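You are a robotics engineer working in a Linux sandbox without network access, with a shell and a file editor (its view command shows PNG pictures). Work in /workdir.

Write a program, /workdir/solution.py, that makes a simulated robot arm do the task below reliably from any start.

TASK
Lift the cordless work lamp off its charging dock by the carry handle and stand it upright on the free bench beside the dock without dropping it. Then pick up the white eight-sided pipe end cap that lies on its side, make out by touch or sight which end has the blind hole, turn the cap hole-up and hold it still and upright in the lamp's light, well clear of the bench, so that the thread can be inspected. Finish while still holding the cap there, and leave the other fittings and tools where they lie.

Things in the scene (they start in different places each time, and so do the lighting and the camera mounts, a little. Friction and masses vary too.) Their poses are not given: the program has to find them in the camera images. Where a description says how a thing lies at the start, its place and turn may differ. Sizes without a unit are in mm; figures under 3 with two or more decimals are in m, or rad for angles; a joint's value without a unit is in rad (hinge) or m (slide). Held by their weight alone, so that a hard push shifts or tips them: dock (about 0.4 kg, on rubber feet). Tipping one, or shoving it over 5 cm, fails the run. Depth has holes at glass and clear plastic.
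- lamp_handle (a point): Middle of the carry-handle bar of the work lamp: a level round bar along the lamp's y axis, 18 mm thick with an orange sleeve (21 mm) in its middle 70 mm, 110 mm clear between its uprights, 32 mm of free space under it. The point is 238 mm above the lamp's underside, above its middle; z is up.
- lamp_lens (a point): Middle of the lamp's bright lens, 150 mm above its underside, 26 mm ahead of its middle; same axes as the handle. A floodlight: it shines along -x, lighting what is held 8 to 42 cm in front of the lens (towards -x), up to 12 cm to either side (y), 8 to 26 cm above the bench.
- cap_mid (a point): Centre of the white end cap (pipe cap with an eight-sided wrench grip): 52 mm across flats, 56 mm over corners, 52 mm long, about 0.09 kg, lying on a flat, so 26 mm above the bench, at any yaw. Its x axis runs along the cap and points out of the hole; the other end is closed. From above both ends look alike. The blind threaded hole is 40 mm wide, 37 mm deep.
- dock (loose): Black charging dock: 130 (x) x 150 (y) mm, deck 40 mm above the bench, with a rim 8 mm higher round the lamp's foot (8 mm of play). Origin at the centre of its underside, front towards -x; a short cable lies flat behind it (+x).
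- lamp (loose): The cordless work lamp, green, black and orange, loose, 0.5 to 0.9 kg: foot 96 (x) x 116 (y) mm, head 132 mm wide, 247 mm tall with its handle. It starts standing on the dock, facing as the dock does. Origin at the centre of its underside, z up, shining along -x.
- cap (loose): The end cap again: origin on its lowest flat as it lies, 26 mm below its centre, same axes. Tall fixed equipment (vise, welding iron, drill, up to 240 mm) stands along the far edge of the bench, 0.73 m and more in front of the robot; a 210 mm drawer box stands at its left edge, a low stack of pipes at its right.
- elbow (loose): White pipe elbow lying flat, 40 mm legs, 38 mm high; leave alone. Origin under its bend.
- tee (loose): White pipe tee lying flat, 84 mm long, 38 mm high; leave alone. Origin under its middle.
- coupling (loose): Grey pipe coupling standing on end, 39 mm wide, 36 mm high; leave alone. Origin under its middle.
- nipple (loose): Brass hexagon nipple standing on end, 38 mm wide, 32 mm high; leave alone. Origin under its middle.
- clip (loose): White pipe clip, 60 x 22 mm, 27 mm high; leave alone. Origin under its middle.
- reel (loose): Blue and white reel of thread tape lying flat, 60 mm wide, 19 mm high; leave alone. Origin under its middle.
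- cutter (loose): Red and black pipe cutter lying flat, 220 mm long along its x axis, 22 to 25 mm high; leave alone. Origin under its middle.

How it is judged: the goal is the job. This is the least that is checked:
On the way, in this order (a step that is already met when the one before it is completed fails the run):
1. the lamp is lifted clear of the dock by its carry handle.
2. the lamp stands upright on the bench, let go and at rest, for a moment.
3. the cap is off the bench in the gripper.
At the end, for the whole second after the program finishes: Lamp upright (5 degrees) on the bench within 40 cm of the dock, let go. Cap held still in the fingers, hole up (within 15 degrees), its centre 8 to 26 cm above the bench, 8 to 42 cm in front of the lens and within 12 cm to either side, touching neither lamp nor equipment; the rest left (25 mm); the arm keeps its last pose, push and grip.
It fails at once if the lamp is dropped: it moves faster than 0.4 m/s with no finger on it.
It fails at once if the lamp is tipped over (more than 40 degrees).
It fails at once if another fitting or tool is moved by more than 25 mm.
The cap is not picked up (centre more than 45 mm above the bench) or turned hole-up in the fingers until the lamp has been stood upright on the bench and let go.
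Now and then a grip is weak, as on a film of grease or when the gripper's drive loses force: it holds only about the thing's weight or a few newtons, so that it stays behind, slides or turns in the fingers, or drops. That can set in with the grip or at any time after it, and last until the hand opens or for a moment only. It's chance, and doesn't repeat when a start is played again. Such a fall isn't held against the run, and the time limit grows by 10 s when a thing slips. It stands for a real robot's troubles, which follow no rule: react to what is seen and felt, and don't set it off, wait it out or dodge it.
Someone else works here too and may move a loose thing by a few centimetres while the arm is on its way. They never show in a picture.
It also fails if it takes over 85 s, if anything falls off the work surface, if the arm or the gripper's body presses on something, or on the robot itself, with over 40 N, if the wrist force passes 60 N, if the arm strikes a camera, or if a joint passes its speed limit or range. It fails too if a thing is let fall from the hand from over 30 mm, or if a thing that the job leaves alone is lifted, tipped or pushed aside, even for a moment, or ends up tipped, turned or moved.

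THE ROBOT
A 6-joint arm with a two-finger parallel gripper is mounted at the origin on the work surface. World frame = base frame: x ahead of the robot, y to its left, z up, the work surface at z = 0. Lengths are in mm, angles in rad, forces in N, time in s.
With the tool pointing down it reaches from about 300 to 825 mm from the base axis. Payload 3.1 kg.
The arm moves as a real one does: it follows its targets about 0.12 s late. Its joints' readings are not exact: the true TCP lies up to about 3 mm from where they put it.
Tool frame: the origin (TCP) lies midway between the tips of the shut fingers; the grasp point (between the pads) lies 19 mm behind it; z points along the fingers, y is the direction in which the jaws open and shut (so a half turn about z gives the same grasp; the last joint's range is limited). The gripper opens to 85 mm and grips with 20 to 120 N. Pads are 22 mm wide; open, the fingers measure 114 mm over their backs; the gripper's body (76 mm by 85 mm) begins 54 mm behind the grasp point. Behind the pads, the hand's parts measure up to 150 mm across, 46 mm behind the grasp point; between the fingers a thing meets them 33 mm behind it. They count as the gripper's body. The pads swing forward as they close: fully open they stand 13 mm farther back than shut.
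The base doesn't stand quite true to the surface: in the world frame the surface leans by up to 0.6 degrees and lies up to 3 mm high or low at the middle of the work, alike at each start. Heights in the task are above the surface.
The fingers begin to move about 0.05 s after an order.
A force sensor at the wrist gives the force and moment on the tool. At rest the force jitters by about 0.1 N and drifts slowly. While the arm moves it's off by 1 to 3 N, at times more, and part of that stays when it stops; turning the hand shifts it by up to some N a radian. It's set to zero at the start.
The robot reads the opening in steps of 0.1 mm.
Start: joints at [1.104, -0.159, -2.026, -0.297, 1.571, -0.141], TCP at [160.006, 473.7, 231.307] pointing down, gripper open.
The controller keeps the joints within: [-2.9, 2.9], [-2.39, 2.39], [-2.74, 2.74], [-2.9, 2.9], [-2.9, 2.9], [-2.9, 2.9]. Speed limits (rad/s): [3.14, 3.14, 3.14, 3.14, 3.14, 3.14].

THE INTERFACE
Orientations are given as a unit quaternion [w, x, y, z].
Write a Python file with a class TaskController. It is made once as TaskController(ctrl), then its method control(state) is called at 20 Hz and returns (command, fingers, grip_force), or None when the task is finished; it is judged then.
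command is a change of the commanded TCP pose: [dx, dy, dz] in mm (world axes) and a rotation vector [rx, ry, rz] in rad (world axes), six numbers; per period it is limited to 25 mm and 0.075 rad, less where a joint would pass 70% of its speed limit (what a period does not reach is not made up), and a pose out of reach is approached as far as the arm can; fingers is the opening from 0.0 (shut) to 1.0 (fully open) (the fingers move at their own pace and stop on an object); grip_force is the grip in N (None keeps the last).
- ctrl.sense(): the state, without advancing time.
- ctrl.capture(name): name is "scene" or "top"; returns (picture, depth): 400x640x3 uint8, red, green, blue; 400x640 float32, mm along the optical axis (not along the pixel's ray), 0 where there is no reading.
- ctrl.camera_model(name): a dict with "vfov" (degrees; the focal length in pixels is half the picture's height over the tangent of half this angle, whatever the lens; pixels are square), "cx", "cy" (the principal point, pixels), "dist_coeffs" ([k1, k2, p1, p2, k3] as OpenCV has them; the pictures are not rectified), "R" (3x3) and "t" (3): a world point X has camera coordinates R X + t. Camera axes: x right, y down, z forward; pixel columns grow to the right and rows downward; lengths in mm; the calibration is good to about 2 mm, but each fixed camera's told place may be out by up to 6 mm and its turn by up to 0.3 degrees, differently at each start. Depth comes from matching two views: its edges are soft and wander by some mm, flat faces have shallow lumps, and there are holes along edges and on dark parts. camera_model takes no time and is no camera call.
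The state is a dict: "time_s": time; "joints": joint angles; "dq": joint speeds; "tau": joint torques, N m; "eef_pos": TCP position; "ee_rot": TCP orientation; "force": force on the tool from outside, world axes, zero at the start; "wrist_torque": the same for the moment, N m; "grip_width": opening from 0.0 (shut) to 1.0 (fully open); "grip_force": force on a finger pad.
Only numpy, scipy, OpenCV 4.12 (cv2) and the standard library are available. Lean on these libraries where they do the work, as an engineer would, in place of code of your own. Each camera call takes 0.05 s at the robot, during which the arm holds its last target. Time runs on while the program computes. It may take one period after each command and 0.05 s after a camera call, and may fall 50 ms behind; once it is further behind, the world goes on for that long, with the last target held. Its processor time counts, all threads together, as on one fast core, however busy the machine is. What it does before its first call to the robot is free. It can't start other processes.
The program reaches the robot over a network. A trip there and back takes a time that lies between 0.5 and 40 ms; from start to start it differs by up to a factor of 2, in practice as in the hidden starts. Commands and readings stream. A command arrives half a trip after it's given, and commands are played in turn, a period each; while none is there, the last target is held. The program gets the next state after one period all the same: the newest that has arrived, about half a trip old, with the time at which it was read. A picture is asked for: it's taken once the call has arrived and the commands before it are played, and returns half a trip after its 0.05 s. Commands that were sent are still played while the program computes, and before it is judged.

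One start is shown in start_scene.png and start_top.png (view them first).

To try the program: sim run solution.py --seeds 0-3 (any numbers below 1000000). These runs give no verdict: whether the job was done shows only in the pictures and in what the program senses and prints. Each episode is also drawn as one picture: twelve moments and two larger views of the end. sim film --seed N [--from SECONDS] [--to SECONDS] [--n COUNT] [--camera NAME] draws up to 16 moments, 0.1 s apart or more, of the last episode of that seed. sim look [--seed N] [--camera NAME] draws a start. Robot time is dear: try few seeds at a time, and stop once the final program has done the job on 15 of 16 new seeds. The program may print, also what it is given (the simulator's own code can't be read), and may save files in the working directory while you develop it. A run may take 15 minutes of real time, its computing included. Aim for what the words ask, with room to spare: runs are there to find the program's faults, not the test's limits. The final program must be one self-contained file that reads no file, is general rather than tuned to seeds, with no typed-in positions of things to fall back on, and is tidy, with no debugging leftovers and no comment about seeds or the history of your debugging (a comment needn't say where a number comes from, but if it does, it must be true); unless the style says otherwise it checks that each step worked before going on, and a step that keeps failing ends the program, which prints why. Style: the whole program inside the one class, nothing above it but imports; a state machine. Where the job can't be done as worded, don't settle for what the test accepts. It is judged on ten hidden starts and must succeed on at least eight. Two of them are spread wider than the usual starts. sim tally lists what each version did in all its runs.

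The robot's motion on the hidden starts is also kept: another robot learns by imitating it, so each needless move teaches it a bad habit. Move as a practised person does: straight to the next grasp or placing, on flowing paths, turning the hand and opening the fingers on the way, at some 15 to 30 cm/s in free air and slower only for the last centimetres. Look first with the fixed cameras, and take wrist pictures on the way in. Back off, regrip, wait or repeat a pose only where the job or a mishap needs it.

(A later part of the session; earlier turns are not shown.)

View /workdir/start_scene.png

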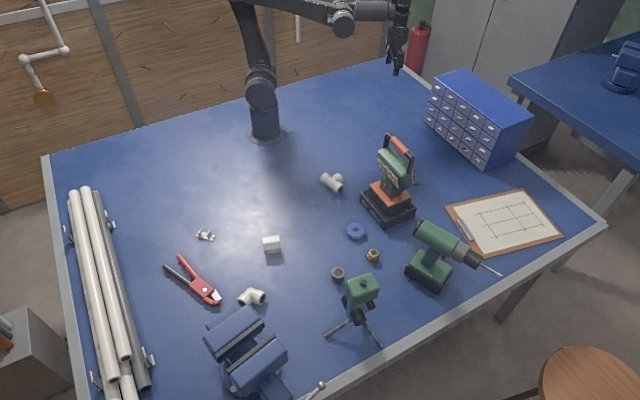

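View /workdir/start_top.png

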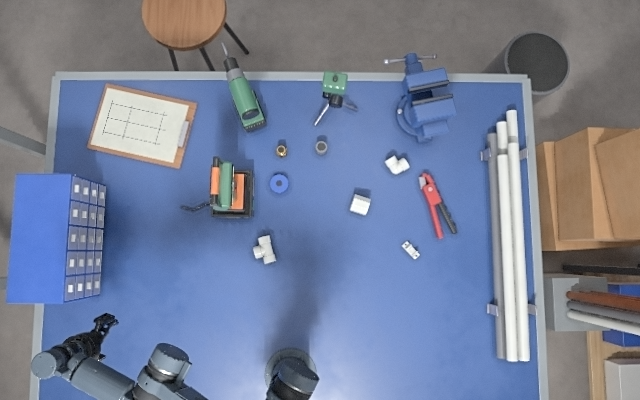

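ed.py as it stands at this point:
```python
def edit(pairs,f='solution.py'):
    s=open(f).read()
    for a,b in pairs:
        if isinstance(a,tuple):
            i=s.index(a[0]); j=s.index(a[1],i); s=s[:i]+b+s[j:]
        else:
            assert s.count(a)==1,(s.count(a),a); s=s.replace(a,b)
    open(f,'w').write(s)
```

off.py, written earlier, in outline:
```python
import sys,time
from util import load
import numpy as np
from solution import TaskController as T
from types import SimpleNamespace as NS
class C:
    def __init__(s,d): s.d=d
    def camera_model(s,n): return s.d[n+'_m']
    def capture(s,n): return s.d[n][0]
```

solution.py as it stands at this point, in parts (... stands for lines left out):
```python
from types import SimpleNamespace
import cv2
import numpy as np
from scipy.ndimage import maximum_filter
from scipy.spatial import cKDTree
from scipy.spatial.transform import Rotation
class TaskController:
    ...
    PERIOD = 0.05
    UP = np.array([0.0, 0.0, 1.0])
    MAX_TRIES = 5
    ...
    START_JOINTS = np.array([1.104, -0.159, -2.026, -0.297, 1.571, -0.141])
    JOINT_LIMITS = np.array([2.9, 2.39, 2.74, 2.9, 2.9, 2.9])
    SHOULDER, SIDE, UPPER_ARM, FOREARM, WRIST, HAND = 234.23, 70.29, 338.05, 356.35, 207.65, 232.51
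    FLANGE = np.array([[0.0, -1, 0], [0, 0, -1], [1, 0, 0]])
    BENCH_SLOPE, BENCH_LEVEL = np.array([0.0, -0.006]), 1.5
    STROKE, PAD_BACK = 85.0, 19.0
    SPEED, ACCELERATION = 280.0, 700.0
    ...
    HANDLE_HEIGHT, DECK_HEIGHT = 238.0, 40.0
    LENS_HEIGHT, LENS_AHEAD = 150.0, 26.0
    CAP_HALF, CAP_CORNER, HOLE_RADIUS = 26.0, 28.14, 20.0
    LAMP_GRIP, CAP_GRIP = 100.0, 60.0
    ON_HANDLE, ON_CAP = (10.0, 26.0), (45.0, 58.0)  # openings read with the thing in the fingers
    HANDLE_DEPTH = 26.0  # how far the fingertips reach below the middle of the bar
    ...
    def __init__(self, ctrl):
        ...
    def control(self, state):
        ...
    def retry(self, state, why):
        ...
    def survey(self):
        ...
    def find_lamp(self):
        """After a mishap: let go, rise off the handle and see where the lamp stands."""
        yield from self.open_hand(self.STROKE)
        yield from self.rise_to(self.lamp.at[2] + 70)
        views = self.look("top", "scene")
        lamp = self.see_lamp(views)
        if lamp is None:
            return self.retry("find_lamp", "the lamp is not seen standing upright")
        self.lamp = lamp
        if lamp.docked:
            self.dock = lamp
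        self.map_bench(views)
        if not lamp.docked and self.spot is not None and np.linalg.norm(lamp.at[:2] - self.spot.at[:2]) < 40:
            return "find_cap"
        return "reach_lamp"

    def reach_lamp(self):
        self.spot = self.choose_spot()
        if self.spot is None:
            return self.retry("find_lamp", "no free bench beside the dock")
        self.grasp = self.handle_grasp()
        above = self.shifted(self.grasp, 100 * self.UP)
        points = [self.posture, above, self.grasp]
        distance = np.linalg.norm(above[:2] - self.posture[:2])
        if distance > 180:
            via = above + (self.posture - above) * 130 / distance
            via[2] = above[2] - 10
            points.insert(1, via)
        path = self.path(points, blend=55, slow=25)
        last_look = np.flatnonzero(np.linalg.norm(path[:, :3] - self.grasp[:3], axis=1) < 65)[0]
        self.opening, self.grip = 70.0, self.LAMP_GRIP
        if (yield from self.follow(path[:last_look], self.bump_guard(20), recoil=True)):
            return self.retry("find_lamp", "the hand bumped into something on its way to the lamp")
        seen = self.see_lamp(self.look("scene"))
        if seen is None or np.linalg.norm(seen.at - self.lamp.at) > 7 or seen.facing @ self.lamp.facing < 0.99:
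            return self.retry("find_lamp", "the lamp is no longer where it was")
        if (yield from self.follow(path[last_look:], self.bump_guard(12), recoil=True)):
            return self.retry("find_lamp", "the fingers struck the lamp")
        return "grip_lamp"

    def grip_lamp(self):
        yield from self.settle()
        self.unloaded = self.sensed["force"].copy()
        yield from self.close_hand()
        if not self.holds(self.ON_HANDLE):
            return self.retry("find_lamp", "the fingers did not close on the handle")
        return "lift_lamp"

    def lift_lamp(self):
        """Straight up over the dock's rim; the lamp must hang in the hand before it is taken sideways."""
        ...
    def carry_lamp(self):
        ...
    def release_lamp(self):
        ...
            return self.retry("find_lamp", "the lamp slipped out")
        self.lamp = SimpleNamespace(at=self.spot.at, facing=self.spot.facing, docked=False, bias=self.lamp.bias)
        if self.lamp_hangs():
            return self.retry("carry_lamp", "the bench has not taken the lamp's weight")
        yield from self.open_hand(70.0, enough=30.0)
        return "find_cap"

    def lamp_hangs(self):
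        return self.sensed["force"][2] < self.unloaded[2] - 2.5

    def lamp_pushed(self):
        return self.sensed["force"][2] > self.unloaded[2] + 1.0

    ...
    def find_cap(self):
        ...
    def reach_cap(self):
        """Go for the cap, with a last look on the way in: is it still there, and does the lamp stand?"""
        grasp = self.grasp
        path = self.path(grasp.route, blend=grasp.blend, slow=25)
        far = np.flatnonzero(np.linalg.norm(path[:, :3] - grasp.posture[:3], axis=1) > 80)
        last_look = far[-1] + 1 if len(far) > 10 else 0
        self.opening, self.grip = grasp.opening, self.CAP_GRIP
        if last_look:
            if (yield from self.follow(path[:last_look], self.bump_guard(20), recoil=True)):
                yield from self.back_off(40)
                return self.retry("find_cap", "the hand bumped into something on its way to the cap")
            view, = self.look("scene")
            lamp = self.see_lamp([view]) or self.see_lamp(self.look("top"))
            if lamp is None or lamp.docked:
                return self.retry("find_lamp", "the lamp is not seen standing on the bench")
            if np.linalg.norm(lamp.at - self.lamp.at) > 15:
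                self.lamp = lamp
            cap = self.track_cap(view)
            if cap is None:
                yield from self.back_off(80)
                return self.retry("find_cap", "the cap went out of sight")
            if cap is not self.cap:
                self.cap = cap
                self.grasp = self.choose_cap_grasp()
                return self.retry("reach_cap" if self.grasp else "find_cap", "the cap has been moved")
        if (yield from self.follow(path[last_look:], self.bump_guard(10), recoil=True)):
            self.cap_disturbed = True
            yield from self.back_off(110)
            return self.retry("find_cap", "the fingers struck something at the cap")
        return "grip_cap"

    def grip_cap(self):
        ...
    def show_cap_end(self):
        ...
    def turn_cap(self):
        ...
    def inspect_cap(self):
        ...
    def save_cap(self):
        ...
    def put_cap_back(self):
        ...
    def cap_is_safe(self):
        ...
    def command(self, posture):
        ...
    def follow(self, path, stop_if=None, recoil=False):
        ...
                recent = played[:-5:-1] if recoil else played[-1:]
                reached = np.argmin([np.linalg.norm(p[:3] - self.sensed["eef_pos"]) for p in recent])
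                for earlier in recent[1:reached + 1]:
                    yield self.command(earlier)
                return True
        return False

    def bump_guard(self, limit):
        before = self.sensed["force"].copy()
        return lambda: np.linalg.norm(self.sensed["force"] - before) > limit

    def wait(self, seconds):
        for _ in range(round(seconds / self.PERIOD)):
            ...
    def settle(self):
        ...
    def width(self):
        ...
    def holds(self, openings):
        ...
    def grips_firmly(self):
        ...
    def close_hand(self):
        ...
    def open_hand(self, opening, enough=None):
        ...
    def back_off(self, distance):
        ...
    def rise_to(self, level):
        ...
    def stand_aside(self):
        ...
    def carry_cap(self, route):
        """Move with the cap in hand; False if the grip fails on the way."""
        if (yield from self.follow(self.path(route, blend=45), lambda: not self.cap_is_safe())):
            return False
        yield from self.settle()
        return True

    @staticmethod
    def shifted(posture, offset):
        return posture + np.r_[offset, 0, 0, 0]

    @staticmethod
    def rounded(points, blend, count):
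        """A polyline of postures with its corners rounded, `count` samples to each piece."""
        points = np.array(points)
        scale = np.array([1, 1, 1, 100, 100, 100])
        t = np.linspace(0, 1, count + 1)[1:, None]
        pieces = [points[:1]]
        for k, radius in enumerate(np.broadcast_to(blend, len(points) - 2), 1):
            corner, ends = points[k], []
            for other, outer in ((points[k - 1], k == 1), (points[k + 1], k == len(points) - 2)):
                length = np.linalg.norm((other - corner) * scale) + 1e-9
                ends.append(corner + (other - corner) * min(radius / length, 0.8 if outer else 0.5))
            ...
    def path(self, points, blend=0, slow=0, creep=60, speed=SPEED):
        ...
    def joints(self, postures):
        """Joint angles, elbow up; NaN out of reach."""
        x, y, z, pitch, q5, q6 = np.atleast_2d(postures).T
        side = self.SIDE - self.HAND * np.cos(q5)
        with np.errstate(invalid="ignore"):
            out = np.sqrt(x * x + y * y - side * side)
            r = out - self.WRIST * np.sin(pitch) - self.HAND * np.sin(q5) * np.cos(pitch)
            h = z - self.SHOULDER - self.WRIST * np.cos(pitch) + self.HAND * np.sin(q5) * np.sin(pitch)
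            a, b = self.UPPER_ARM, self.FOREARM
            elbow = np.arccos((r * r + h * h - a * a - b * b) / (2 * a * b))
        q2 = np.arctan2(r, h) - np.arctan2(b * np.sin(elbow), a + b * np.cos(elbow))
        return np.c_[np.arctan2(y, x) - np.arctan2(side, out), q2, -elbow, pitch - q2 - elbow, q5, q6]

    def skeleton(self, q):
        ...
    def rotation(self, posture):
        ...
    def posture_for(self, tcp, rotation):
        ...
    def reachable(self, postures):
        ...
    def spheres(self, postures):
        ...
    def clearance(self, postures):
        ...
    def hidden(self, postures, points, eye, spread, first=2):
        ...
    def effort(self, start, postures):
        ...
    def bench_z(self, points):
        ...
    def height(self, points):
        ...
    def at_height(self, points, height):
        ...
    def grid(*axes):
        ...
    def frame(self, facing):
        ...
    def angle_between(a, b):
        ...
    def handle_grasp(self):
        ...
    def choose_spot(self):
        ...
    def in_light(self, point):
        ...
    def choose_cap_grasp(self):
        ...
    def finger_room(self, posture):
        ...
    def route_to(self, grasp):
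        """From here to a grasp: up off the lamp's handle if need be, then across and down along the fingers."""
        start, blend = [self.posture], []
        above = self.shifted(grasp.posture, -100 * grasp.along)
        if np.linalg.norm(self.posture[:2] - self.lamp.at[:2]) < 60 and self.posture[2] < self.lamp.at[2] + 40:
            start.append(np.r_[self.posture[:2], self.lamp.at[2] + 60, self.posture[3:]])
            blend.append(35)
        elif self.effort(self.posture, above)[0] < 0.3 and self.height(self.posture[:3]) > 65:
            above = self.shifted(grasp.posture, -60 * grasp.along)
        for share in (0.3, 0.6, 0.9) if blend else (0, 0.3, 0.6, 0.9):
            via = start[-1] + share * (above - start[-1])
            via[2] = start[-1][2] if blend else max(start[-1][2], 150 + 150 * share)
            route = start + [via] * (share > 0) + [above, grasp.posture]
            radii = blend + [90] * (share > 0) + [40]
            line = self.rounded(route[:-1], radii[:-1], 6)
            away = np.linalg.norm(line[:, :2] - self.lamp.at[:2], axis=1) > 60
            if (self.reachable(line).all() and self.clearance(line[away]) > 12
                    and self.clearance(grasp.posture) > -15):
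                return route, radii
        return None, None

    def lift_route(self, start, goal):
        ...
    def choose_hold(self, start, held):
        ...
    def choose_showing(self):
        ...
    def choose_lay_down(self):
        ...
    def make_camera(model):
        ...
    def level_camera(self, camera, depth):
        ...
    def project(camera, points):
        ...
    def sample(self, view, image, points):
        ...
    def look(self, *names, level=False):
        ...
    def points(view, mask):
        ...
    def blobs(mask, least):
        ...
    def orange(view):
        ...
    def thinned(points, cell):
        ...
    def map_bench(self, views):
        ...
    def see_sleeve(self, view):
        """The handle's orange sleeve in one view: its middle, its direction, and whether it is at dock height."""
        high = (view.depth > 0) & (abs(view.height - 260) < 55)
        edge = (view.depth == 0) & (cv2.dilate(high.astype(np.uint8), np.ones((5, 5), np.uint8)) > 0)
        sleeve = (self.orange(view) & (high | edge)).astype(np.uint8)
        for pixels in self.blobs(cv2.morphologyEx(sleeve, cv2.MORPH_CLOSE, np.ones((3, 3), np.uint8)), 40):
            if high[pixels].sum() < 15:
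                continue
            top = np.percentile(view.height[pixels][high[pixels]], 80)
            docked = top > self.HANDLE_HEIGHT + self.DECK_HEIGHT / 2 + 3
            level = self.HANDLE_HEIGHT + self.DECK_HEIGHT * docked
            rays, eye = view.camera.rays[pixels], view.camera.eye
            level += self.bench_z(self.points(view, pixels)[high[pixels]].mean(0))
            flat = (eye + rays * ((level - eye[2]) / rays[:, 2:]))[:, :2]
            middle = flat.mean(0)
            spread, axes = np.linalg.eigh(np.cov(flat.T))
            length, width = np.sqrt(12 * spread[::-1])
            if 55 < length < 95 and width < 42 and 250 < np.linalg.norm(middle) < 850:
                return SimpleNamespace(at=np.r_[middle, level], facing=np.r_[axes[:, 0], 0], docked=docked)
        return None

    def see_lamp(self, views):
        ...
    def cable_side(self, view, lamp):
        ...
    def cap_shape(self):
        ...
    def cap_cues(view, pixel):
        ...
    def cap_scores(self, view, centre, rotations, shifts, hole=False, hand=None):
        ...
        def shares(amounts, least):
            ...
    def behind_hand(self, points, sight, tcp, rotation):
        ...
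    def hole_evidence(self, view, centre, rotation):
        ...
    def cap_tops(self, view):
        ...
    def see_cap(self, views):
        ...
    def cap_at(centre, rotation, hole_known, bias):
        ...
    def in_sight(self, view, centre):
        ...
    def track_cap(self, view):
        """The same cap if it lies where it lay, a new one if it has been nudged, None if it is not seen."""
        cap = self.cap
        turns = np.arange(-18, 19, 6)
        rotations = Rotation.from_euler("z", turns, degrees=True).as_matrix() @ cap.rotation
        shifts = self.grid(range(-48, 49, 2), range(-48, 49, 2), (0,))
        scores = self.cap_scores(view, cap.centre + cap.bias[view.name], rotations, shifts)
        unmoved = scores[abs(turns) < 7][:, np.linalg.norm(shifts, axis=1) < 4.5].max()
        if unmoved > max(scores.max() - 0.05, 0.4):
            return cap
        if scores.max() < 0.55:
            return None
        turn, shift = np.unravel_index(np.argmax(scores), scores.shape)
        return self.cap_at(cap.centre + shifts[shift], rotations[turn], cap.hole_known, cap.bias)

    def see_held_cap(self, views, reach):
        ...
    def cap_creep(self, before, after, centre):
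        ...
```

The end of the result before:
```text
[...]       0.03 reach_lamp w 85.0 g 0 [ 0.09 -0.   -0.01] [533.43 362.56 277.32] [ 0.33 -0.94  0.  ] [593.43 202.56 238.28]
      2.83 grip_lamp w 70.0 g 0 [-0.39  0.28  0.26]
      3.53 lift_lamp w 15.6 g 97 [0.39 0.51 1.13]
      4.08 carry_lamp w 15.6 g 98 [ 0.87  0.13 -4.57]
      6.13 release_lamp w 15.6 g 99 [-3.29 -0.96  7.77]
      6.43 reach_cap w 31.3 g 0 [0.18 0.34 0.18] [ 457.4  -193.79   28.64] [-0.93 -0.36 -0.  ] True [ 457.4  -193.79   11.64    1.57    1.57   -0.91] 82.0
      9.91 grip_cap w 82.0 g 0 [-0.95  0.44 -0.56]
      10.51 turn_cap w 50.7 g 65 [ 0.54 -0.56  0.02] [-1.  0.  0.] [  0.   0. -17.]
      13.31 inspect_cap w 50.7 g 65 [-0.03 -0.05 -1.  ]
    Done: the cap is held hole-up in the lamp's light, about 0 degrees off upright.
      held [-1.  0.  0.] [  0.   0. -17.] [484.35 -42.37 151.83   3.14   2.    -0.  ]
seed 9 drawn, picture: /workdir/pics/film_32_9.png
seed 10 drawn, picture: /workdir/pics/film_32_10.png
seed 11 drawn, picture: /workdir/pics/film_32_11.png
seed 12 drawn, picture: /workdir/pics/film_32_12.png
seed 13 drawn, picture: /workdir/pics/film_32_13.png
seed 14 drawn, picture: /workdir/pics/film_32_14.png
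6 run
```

```bash
cd /workdir; OMP_NUM_THREADS=1 python3 chk.py 80286 58704 58730 95804 53534 89455| sed 's/np.float64//g;s/array//g'; python3 rep.py c 80286 58704 58730 95804 53534 89455; python3 rep.py t 80286 10 12.3
```

View /workdir/o.png

```text
80286 reach_lamp (([ 0.38, -0.03, -0.02]), (3.0)) [] 7 ms
80286 find_cap (([ 638.31, -238.8 ,   28.94]), ([1.  , 0.05, 0.  ]), np.True_) [0.56, 0.2, 0.92, 0.91, 0.41, 0.49] 67 ms
80286 reach_cap (([6., 0., 0.]), (-6.0), 'lamp', (([ 1.69,  3.74, -0.03]), (7.3))) [0.74] 13 ms
80286 inspect_cap ((3.0), ([4.5, 0. , 1.5]), True) [1.03, 0.84] 88 ms
58704 reach_lamp (([ 0.23, -0.04,  0.01]), (1.2)) [] 6 ms
58704 find_cap (([ 371.95, -285.46,   29.22]), ([-0.89, -0.45, -0.  ]), np.True_) [0.96, 0.76, 0.2, 0.44] 47 ms
58704 reach_cap (([-22., -10.,   0.]), (0.0), 'lamp', (([-3.65,  4.36, -0.  ]), (3.6))) [0.89] 13 ms
58704 inspect_cap ((0.0), ([0., 0., 0.]), True) [1.03, 0.88] 81 ms
58730 reach_lamp (([-0.34,  0.34, -0.02]), (6.7)) [] 7 ms
58730 find_cap (([459.12, -26.48,  27.66]), ([-0.78,  0.63,  0.  ]), np.True_) [1.08, 0.94, 0.24, 0.49, 0.38, 0.47] 63 ms
58730 reach_cap (([-20., -26.,   0.]), (0.0), 'lamp', (([ 0.7 ,  1.47, -0.03]), (3.9))) [0.91] 11 ms
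58730 inspect_cap ((3.0), ([0. , 0. , 1.5]), True) [1.01, 0.87] 78 ms
95804 reach_lamp (([ 0.46, -0.03, -0.  ]), (2.2)) [] 6 ms
95804 find_cap (([ 464.1 , -141.19,   28.38]), ([ 0.59, -0.81, -0.  ]), np.True_) [1.0, 0.63, 0.28, 0.36, 0.35] 41 ms
95804 reach_cap (([0., 0., 0.]), (0.0), 'lamp', (([-0.01,  4.21, -0.04]), (3.3))) [0.66] 11 ms
95804 inspect_cap ((3.0), ([ 1.5,  0. , -3. ]), True) [1.01, 0.74] 84 ms
53534 reach_lamp (([-0.09,  0.04, -0.01]), (2.0)) [] 6 ms
53534 find_cap (([ 493.96, -276.02,   29.12]), ([ 0.84, -0.54, -0.  ]), np.True_) [0.97, 0.89, 0.49, 0.3, 0.56, 0.4] 70 ms
53534 reach_cap (([0., 0., 0.]), (0.0), 'lamp', (([ 2.39, -3.74,  0.01]), (4.3))) [0.87] 14 ms
53534 inspect_cap ((0.0), ([ 0.,  0., -3.]), True) [1.07, 0.77] 99 ms
89455 reach_lamp (([-0.27,  0.25, -0.01]), (7.0)) [] 7 ms
89455 find_cap (([ 457.4 , -193.79,   28.64]), ([-0.93, -0.36, -0.  ]), np.True_) [1.02, 0.86, 0.3, 0.49] 48 ms
89455 reach_cap (([0., 0., 0.]), (0.0), 'lamp', (([-0.22, -1.89,  0.01]), (-0.0))) [0.87] 13 ms
89455 inspect_cap ((0.0), ([0. , 0. , 1.5]), True) [1.03, 0.87] 91 ms
10.01 reach_cap [ 627.16 -140.33  155.07] [-22.74  48.45  21.11] F [-0.37 -0.22  0.96] T [ 0.03 -0.22  0.01] w 82.0 g 0
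10.06 reach_cap [ 632.75 -151.81  149.66] [-22.6   48.31  21.02] F [ 0.59 -0.96  0.85] T [ 0.02 -0.23  0.02] w 82.0 g 0
10.11 reach_cap [ 638.36 -163.3   144.25] [-21.74  46.97  20.72] F [-0.07 -0.01 -0.77] T [ 0.01 -0.23  0.02] w 82.0 g 0
10.16 reach_cap [ 643.96 -174.78  138.84] [-19.29  43.8   21.12] F [-0.64  0.48  0.31] T [ 0.02 -0.23  0.02] w 82.0 g 0
10.21 reach_cap [ 649.49 -186.22  133.42] [-15.42  38.94  22.24] F [-0.2  -0.37 -0.4 ] T [ 0.   -0.26  0.02] w 82.0 g 0
10.26 reach_cap [ 654.56 -197.43  128.01] [-10.67  32.85  24.15] F [ 0.7  -0.03  0.53] T [-0.01 -0.28  0.02] w 82.0 g 0
10.31 reach_cap [ 658.53 -208.3   122.48] [-5.7  25.82 26.92] F [ 1.59 -1.   -0.25] T [-0.01 -0.3   0.01] w 82.0 g 0
10.36 reach_cap [ 660.9  -218.66  116.52] [-3.31 15.65 21.69] F [1.04 0.08 0.48] T [-0.   -0.3   0.02] w 82.0 g 0
10.50 reach_cap [ 658.55 -237.26   96.5 ] [-5.59 -2.36  3.83] F [-0.83 -0.82 -1.67] T [-0.07 -0.3   0.04] w 82.0 g 0
10.55 reach_cap [ 659.25 -235.77   93.09] [-4.7   0.1   4.21] F [-0.06  1.4  -1.39] T [ 0.11 -0.33 -0.04] w 82.0 g 0
10.60 reach_cap [ 661.02 -235.77   93.62] [-2.12  1.22 10.62] F [-0.68 -0.6   0.26] T [-0.06 -0.24  0.04] w 82.0 g 0
10.65 reach_cap [ 662.82 -236.14   94.48] [ 1.36  1.82 19.01] F [-0.34 -0.    1.15] T [-0.01 -0.25  0.03] w 82.0 g 0
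10.70 reach_cap [ 663.99 -235.85   93.11] [ 5.16  2.81 26.73] F [0.06 0.06 1.58] T [ 0.01 -0.26  0.01] w 82.0 g 0
10.75 reach_cap [ 664.5  -235.26   89.18] [ 8.63  3.74 31.5 ] F [-0.26 -0.7   0.36] T [ 0.03 -0.25  0.  ] w 82.0 g 0
10.80 reach_cap [ 665.48 -235.17   84.58] [12.22  3.94 33.92] F [ 0.98 -0.26  0.55] T [-0.01 -0.3   0.01] w 82.0 g 0
10.85 reach_cap [ 665.42 -235.31   78.85] [14.27  3.79 33.52] F [0.94 0.15 1.38] T [-0.02 -0.27  0.01] w 82.0 g 0
10.90 reach_cap [ 663.11 -235.3    70.17] [13.47  3.76 28.56] F [-0.18  1.25  0.21] T [-0.01 -0.28  0.01] w 82.0 g 0
10.95 reach_cap [ 659.64 -235.58   60.95] [11.16  3.44 22.12] F [-0.17  1.5  -0.41] T [-0.01 -0.28  0.01] w 82.0 g 0
11.00 reach_cap [ 656.58 -236.39   53.6 ] [ 9.26  2.57 17.52] F [0.62 0.49 0.01] T [-0.02 -0.27  0.  ] w 82.0 g 0
11.05 reach_cap [ 654.2  -237.66   48.33] [ 8.03  1.23 14.99] F [ 0.61 -0.15 -0.35] T [-0.03 -0.27  0.01] w 82.0 g 0
11.10 reach_cap [ 652.08 -239.13   44.32] [ 7.07 -0.3  13.73] F [-0.03 -0.05 -0.04] T [-0.02 -0.28  0.02] w 82.0 g 0
11.15 reach_cap [ 649.98 -240.69   40.82] [ 6.14 -1.92 12.98] F [ 0.26  0.12 -0.52] T [-0.03 -0.27  0.01] w 82.0 g 0
11.20 reach_cap [ 647.84 -242.18   37.47] [ 5.15 -3.47 12.37] F [ 0.06 -1.52 -0.31] T [-0.09 -0.24  0.04] w 82.0 g 0
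11.25 reach_cap [ 646.34 -242.08   34.33] [ 4.82 -3.43 11.98] F [-0.63 -0.25  0.11] T [-0.06 -0.26  0.02] w 82.0 g 0
11.30 reach_cap [ 645.39 -240.82   31.4 ] [ 4.85 -2.22 11.36] F [-0.13  0.77 -0.26] T [-0.01 -0.28  0.  ] w 82.0 g 0
11.35 reach_cap [ 644.37 -239.9    28.55] [ 4.16 -1.32  9.31] F [-0.31  0.75 -0.23] T [-0.02 -0.27  0.01] w 82.0 g 0
11.40 grip_cap [ 643.29 -239.29   25.79] [ 3.08 -0.71  6.56] F [-0.72  1.   -0.23] T [-0.02 -0.26  0.01] w 82.0 g 0
11.45 grip_cap [ 642.16 -238.9    23.  ] [ 1.95 -0.32  3.77] F [-0.39 -0.01  0.09] T [-0.02 -0.27  0.01] w 82.0 g 0
11.50 grip_cap [ 641.01 -238.55   20.58] [0.8  0.03 1.34] F [-0.43 -0.04 -0.34] T [-0.01 -0.27  0.01] w 82.0 g 0
11.55 grip_cap [ 640.42 -238.45   19.34] [0.21 0.14 0.11] F [-0.23  0.3  -0.08] T [-0.02 -0.26  0.01] w 82.0 g 0
11.60 grip_cap [ 640.41 -238.58   19.17] [ 0.2  -0.   -0.06] F [-0.15  0.29  0.51] T [-0.03 -0.28  0.01] w 82.0 g 0
11.65 grip_cap [ 640.54 -238.77   19.25] [ 0.33 -0.19  0.01] F [0.1  0.23 0.55] T [-0.04 -0.27  0.02] w 81.4 g 0
11.70 grip_cap [ 640.44 -238.86   19.13] [ 0.23 -0.28 -0.1 ] F [-0.13  0.47  0.24] T [-0.03 -0.28  0.01] w 75.3 g 0
11.75 grip_cap [ 640.29 -238.92   18.99] [ 0.08 -0.34 -0.24] F [-0.29  0.36  0.21] T [-0.04 -0.27  0.02] w 68.5 g 0
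11.80 grip_cap [ 640.27 -238.92   18.98] [ 0.06 -0.34 -0.25] F [-0.2   0.33  0.22] T [-0.04 -0.27  0.02] w 61.4 g 0
11.85 grip_cap [ 640.25 -239.2    19.14] [ 0.04 -0.62 -0.09] F [ 0.55  3.09 11.35] T [ 0.14  0.51 -0.02] w 54.1 g 13
11.90 grip_cap [ 641.34 -239.28   20.33] [ 1.13 -0.7   1.1 ] F [ 1.67 -0.44  2.04] T [-0.11 -0.37  0.04] w 52.2 g 59
11.95 turn_cap [ 641.   -239.01   19.82] [ 0.79 -0.42 -0.28] F [-1.44  1.59  5.5 ] T [ 0.15  0.12 -0.07] w 52.2 g 60
12.00 turn_cap [ 641.05 -239.01   19.81] [ 0.83 -0.43 -2.81] F [-1.13  0.98  6.97] T [ 0.09  0.42 -0.05] w 52.2 g 60
12.05 turn_cap [ 641.04 -239.02   19.81] [ 0.83 -0.44 -7.03] F [-0.97  1.19  6.58] T [ 0.15  0.33 -0.05] w 52.2 g 60
12.10 turn_cap [ 641.04 -239.01   19.8 ] [  0.83  -0.43 -12.95] F [-0.95  0.97  6.6 ] T [ 0.11  0.34 -0.05] w 52.2 g 60
12.15 turn_cap [ 641.05 -239.01   19.81] [  0.84  -0.43 -20.55] F [-0.93  1.05  6.66] T [ 0.11  0.34 -0.05] w 52.2 g 60
12.20 turn_cap [ 640.26 -238.77   19.84] [  0.05  -0.19 -29.82] F [ 1.84 -0.42  4.48] T [-0.18 -0.26  0.06] w 52.2 g 60
12.25 turn_cap [ 637.58 -237.77   20.09] [ -2.6    0.79 -40.55] F [-0.16 -0.46 -0.71] T [-0.08 -0.4   0.03] w 52.2 g 60
12.30 turn_cap [ 635.05 -236.66   22.46] [ -4.26   1.13 -50.1 ] F [-0.17  0.8  -3.17] T [-0.04 -0.38  0.  ] w 52.2 g 60
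```

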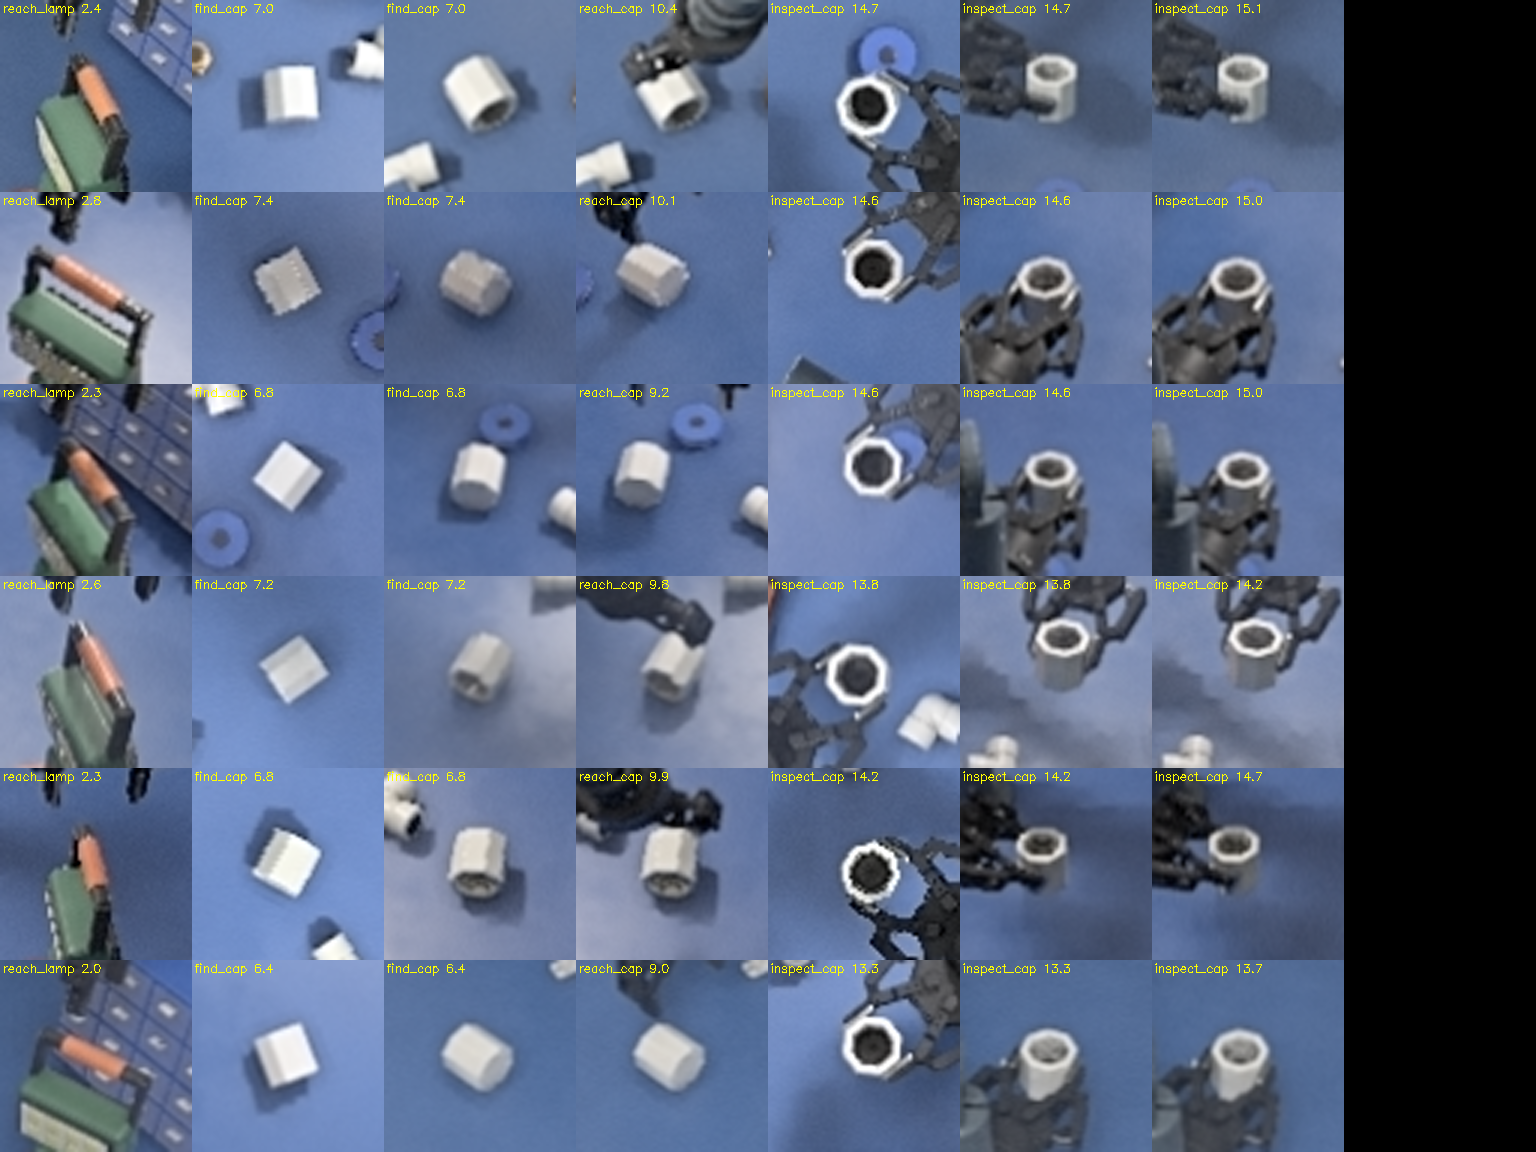

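```bash
cd /workdir; cat > e6.py <<'E'
from ed import edit
edit([
("""        turns = np.arange(-18, 19, 6)
""","""        turns = np.arange(-15, 16, 3)
"""),
("""        scores = self.cap_scores(view, cap.centre + cap.bias[view.name], rotations, shifts)
        unmoved = scores[abs(turns) < 7][:, np.linalg.norm(shifts, axis=1) < 4.5].max()
""","""        scores = self.cap_scores(view, cap.centre + cap.bias[view.name], rotations, shifts)
        scores -= 0.006 * abs(turns)[:, None]
        unmoved = scores[abs(turns) < 7][:, np.linalg.norm(shifts, axis=1) < 8].max()
"""),
("if 55 < length < 95 and width < 42 and 250 < np.linalg.norm(middle) < 850:","if 55 < length < 95 and width < 42 and middle[0] > 0 and 250 < np.linalg.norm(middle) < 850:"),
(("    def reach_lamp","    def grip_lamp"),'''    def reach_lamp(self):
        """Go for the handle, with a last look on the way in."""
        self.spot = self.choose_spot()
        if self.spot is None:
            return self.retry("find_lamp", "there is no free bench beside the dock")
        grasp = self.handle_grasp()
        distance = np.linalg.norm(grasp[:2] - self.posture[:2])
        above = self.shifted(grasp, (100 if distance > 100 else 65) * self.UP)
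        route = [self.posture, above, grasp]
        if distance > 180:
            route.insert(1, above + (self.posture - above) * 130 / distance)
            route[1][2] = above[2] - 10
        path = self.path(route, blend=55 if distance > 100 else 25, slow=25)
        last_look = self.last_look(path, 65)
        self.opening, self.grip = 70.0, self.LAMP_GRIP
        if last_look:
            if (yield from self.follow(path[:last_look], self.bump_guard(20), recoil=True)):
                return self.retry("find_lamp", "the hand bumped into something on its way to the lamp")
            seen = self.see_lamp(self.look("scene"))
            if seen is None:
                return self.retry("find_lamp", "the lamp went out of sight")
            if np.linalg.norm(seen.at - self.lamp.at) > 8 or seen.facing @ self.lamp.facing < 0.97:
                self.note_lamp(seen)
                return self.retry("reach_lamp", "the lamp has been moved")
        if (yield from self.follow(path[last_look:], self.bump_guard(12), recoil=True)):
            return self.retry("find_lamp", "the fingers struck the lamp")
        return "grip_lamp"

'''),
("""        self.lamp = lamp
        if lamp.docked:
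            self.dock = lamp
""","""        self.note_lamp(lamp)
"""),
("    def lamp_hangs(self):","""    def note_lamp(self, lamp):
        self.lamp = lamp
        if lamp.docked:
            self.dock = lamp

    def lamp_hangs(self):"""),
("""        far = np.flatnonzero(np.linalg.norm(path[:, :3] - grasp.posture[:3], axis=1) > 80)
        last_look = far[-1] + 1 if len(far) > 10 else 0
""","""        last_look = self.last_look(path, 80)
"""),
("    def bump_guard",'''    @staticmethod
    def last_look(path, distance):
        """The period at which a path comes within `distance` of its end; 0 if it starts about that near."""
        far = np.flatnonzero(np.linalg.norm(path[:, :3] - path[-1, :3], axis=1) > distance)
        return far[-1] + 1 if len(far) > 12 else 0

    def bump_guard'''),
(("        \"\"\"Joint angles, elbow up; NaN","        q2 = np.arctan2(r, h)"),'''        """Joint angles, elbow up; out of reach, the elbow comes out straight."""
        x, y, z, pitch, q5, q6 = np.atleast_2d(postures).T
        side = self.SIDE - self.HAND * np.cos(q5)
        out = np.sqrt((x * x + y * y - side * side).clip(0))
        r = out - self.WRIST * np.sin(pitch) - self.HAND * np.sin(q5) * np.cos(pitch)
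        h = z - self.SHOULDER - self.WRIST * np.cos(pitch) + self.HAND * np.sin(q5) * np.sin(pitch)
        a, b = self.UPPER_ARM, self.FOREARM
        elbow = np.arccos(((r * r + h * h - a * a - b * b) / (2 * a * b)).clip(-1, 1)) * (out > 0)
'''),
("self.clearance(line[away]) > 12","self.clearance(np.vstack([line[away], above])) > 12"),
])
E
python3 e6.py; OMP_NUM_THREADS=1 python3 chk.py | sed 's/np.float64//g;s/array//g' | grep reach_cap | cut -d"'" -f1
cat > wide.py <<'E'
from off import *
from scipy.spatial import cKDTree
from scipy.spatial.transform import Rotation as R
rng=np.random.default_rng(int(sys.argv[1])); bad=0;n=0;costs=[];T_=[]
for i in range(16):
    t=setup(i); cl=t.clutter.copy(); l0=t.lamp; p0=t.posture.copy()
    for k in range(10):
        while 1:
            a=rng.uniform(-.9,.9); at=np.r_[rng.uniform(440,720),rng.uniform(100,420),278]
            c=t.at_height(np.array([rng.uniform(320,690),rng.uniform(-380,40),0.]),26)
            tr=cKDTree(cl[:,:2])
            if tr.query(c[:2])[0]>62 and tr.query(at[:2])[0]>100 and np.linalg.norm(at[:2]-c[:2])>200 and np.hypot(*at[:2])<790: break
        t.lamp=t.dock=NS(at=at,facing=np.array([np.sin(a),-np.cos(a),0]),docked=True,bias=l0.bias); t.posture=p0
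        rot=R.from_euler('z',rng.uniform(0,6.28)).as_matrix(); e=t.cameras['scene'].eye-c
        t.cap=t.cap_at(c,rot,abs(rot[:,0]@e/np.linalg.norm(e))>.25,t.cap.bias)
        n+=1; sp=t.choose_spot()
        if sp is None: print('nospot',i,at); bad+=1; continue
        g=t.handle_grasp(); turn=R.from_rotvec(t.UP*t.angle_between(t.lamp.facing,sp.facing))
        land=t.posture_for(sp.at-26*t.UP,turn.as_matrix()@t.rotation(g))
        if not t.reachable([g,t.shifted(g,100*t.UP),land]).all(): print('lampreach',at,t.joints([t.shifted(g,100*t.UP),land]))
        t.posture=land; t.lamp=NS(at=sp.at,facing=sp.facing,docked=False,bias=l0.bias)
        t.obstacles=cKDTree(np.vstack([cl,at*[1,1,0]+t.grid((-65,0,65),(-75,0,75),(48,)),sp.at+t.grid((-28, 28), range(-66, 67, 22), range(-230, 11, 20))@t.frame(sp.facing)]))
        t0=time.process_time(); g=t.choose_cap_grasp(); T_.append(time.process_time()-t0)
        if g is None: print('nograsp',i,c,rot[:,0],sp.at,tr.query(c[:2])[0]); bad+=1; continue
        costs.append(g.cost)
        if g.cost>8: print('cost',i,round(g.cost,1),c,rot[:,0],t.cap.hole_known,sp.at,sp.facing,g.opening,g.posture[3:])
        if not t.cap.hole_known:
            t.posture=g.posture; t.held=g.held
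            r=t.choose_showing()
            if r is None: print('noshow',i,c); bad+=1; continue
            for s in(1,-1):
                if t.choose_hold(r[-1],NS(axis=s*g.held.axis,centre=g.held.centre)) is None: print('nohold',i,c,s)
print(n,bad,np.percentile(costs,[50,90,100]),max(T_))
E
OMP_NUM_THREADS=1 python3 wide.py 0
```

```text
106633 reach_cap (([ 8., 12.,  0.]), (3.0), 
106633 reach_cap (([0., 0., 0.]), (0.0), 
53534 reach_cap (([0., 0., 0.]), (0.0), 
56123 reach_cap (([0., 0., 0.]), (0.0), 
58704 reach_cap (([-22., -10.,   0.]), (0.0), 
58730 reach_cap (([-20., -26.,   0.]), (0.0), 
62594 reach_cap (([0., 0., 0.]), (0.0), 
65761 reach_cap (([14., 26.,  0.]), (0.0), 
65761 reach_cap (([0., 0., 0.]), (0.0), 
65761 reach_cap (([0., 0., 0.]), (0.0), 
69339 reach_cap (([0., 0., 0.]), (0.0), 
71614 reach_cap (([0., 0., 0.]), (0.0), 
71614 reach_cap (([0., 0., 0.]), (0.0), 
76880 reach_cap (([0., 0., 0.]), (0.0), 
80286 reach_cap (([0., 0., 0.]), (0.0), 
87299 reach_cap (([0., 0., 0.]), (0.0), 
89455 reach_cap (([0., 0., 0.]), (0.0), 
90834 reach_cap (([ 16., -10.,   0.]), (0.0), 
90834 reach_cap (([0., 0., 0.]), (0.0), 
95804 reach_cap (([0., 0., 0.]), (0.0), 
nograsp 0 [332.43 -73.54  27.94] [0.45 0.89 0.  ] [540.77 234.37 238.09] 123.46061661064536
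160 1 [4.5  5.2  6.38] 0.17965832999999964
```

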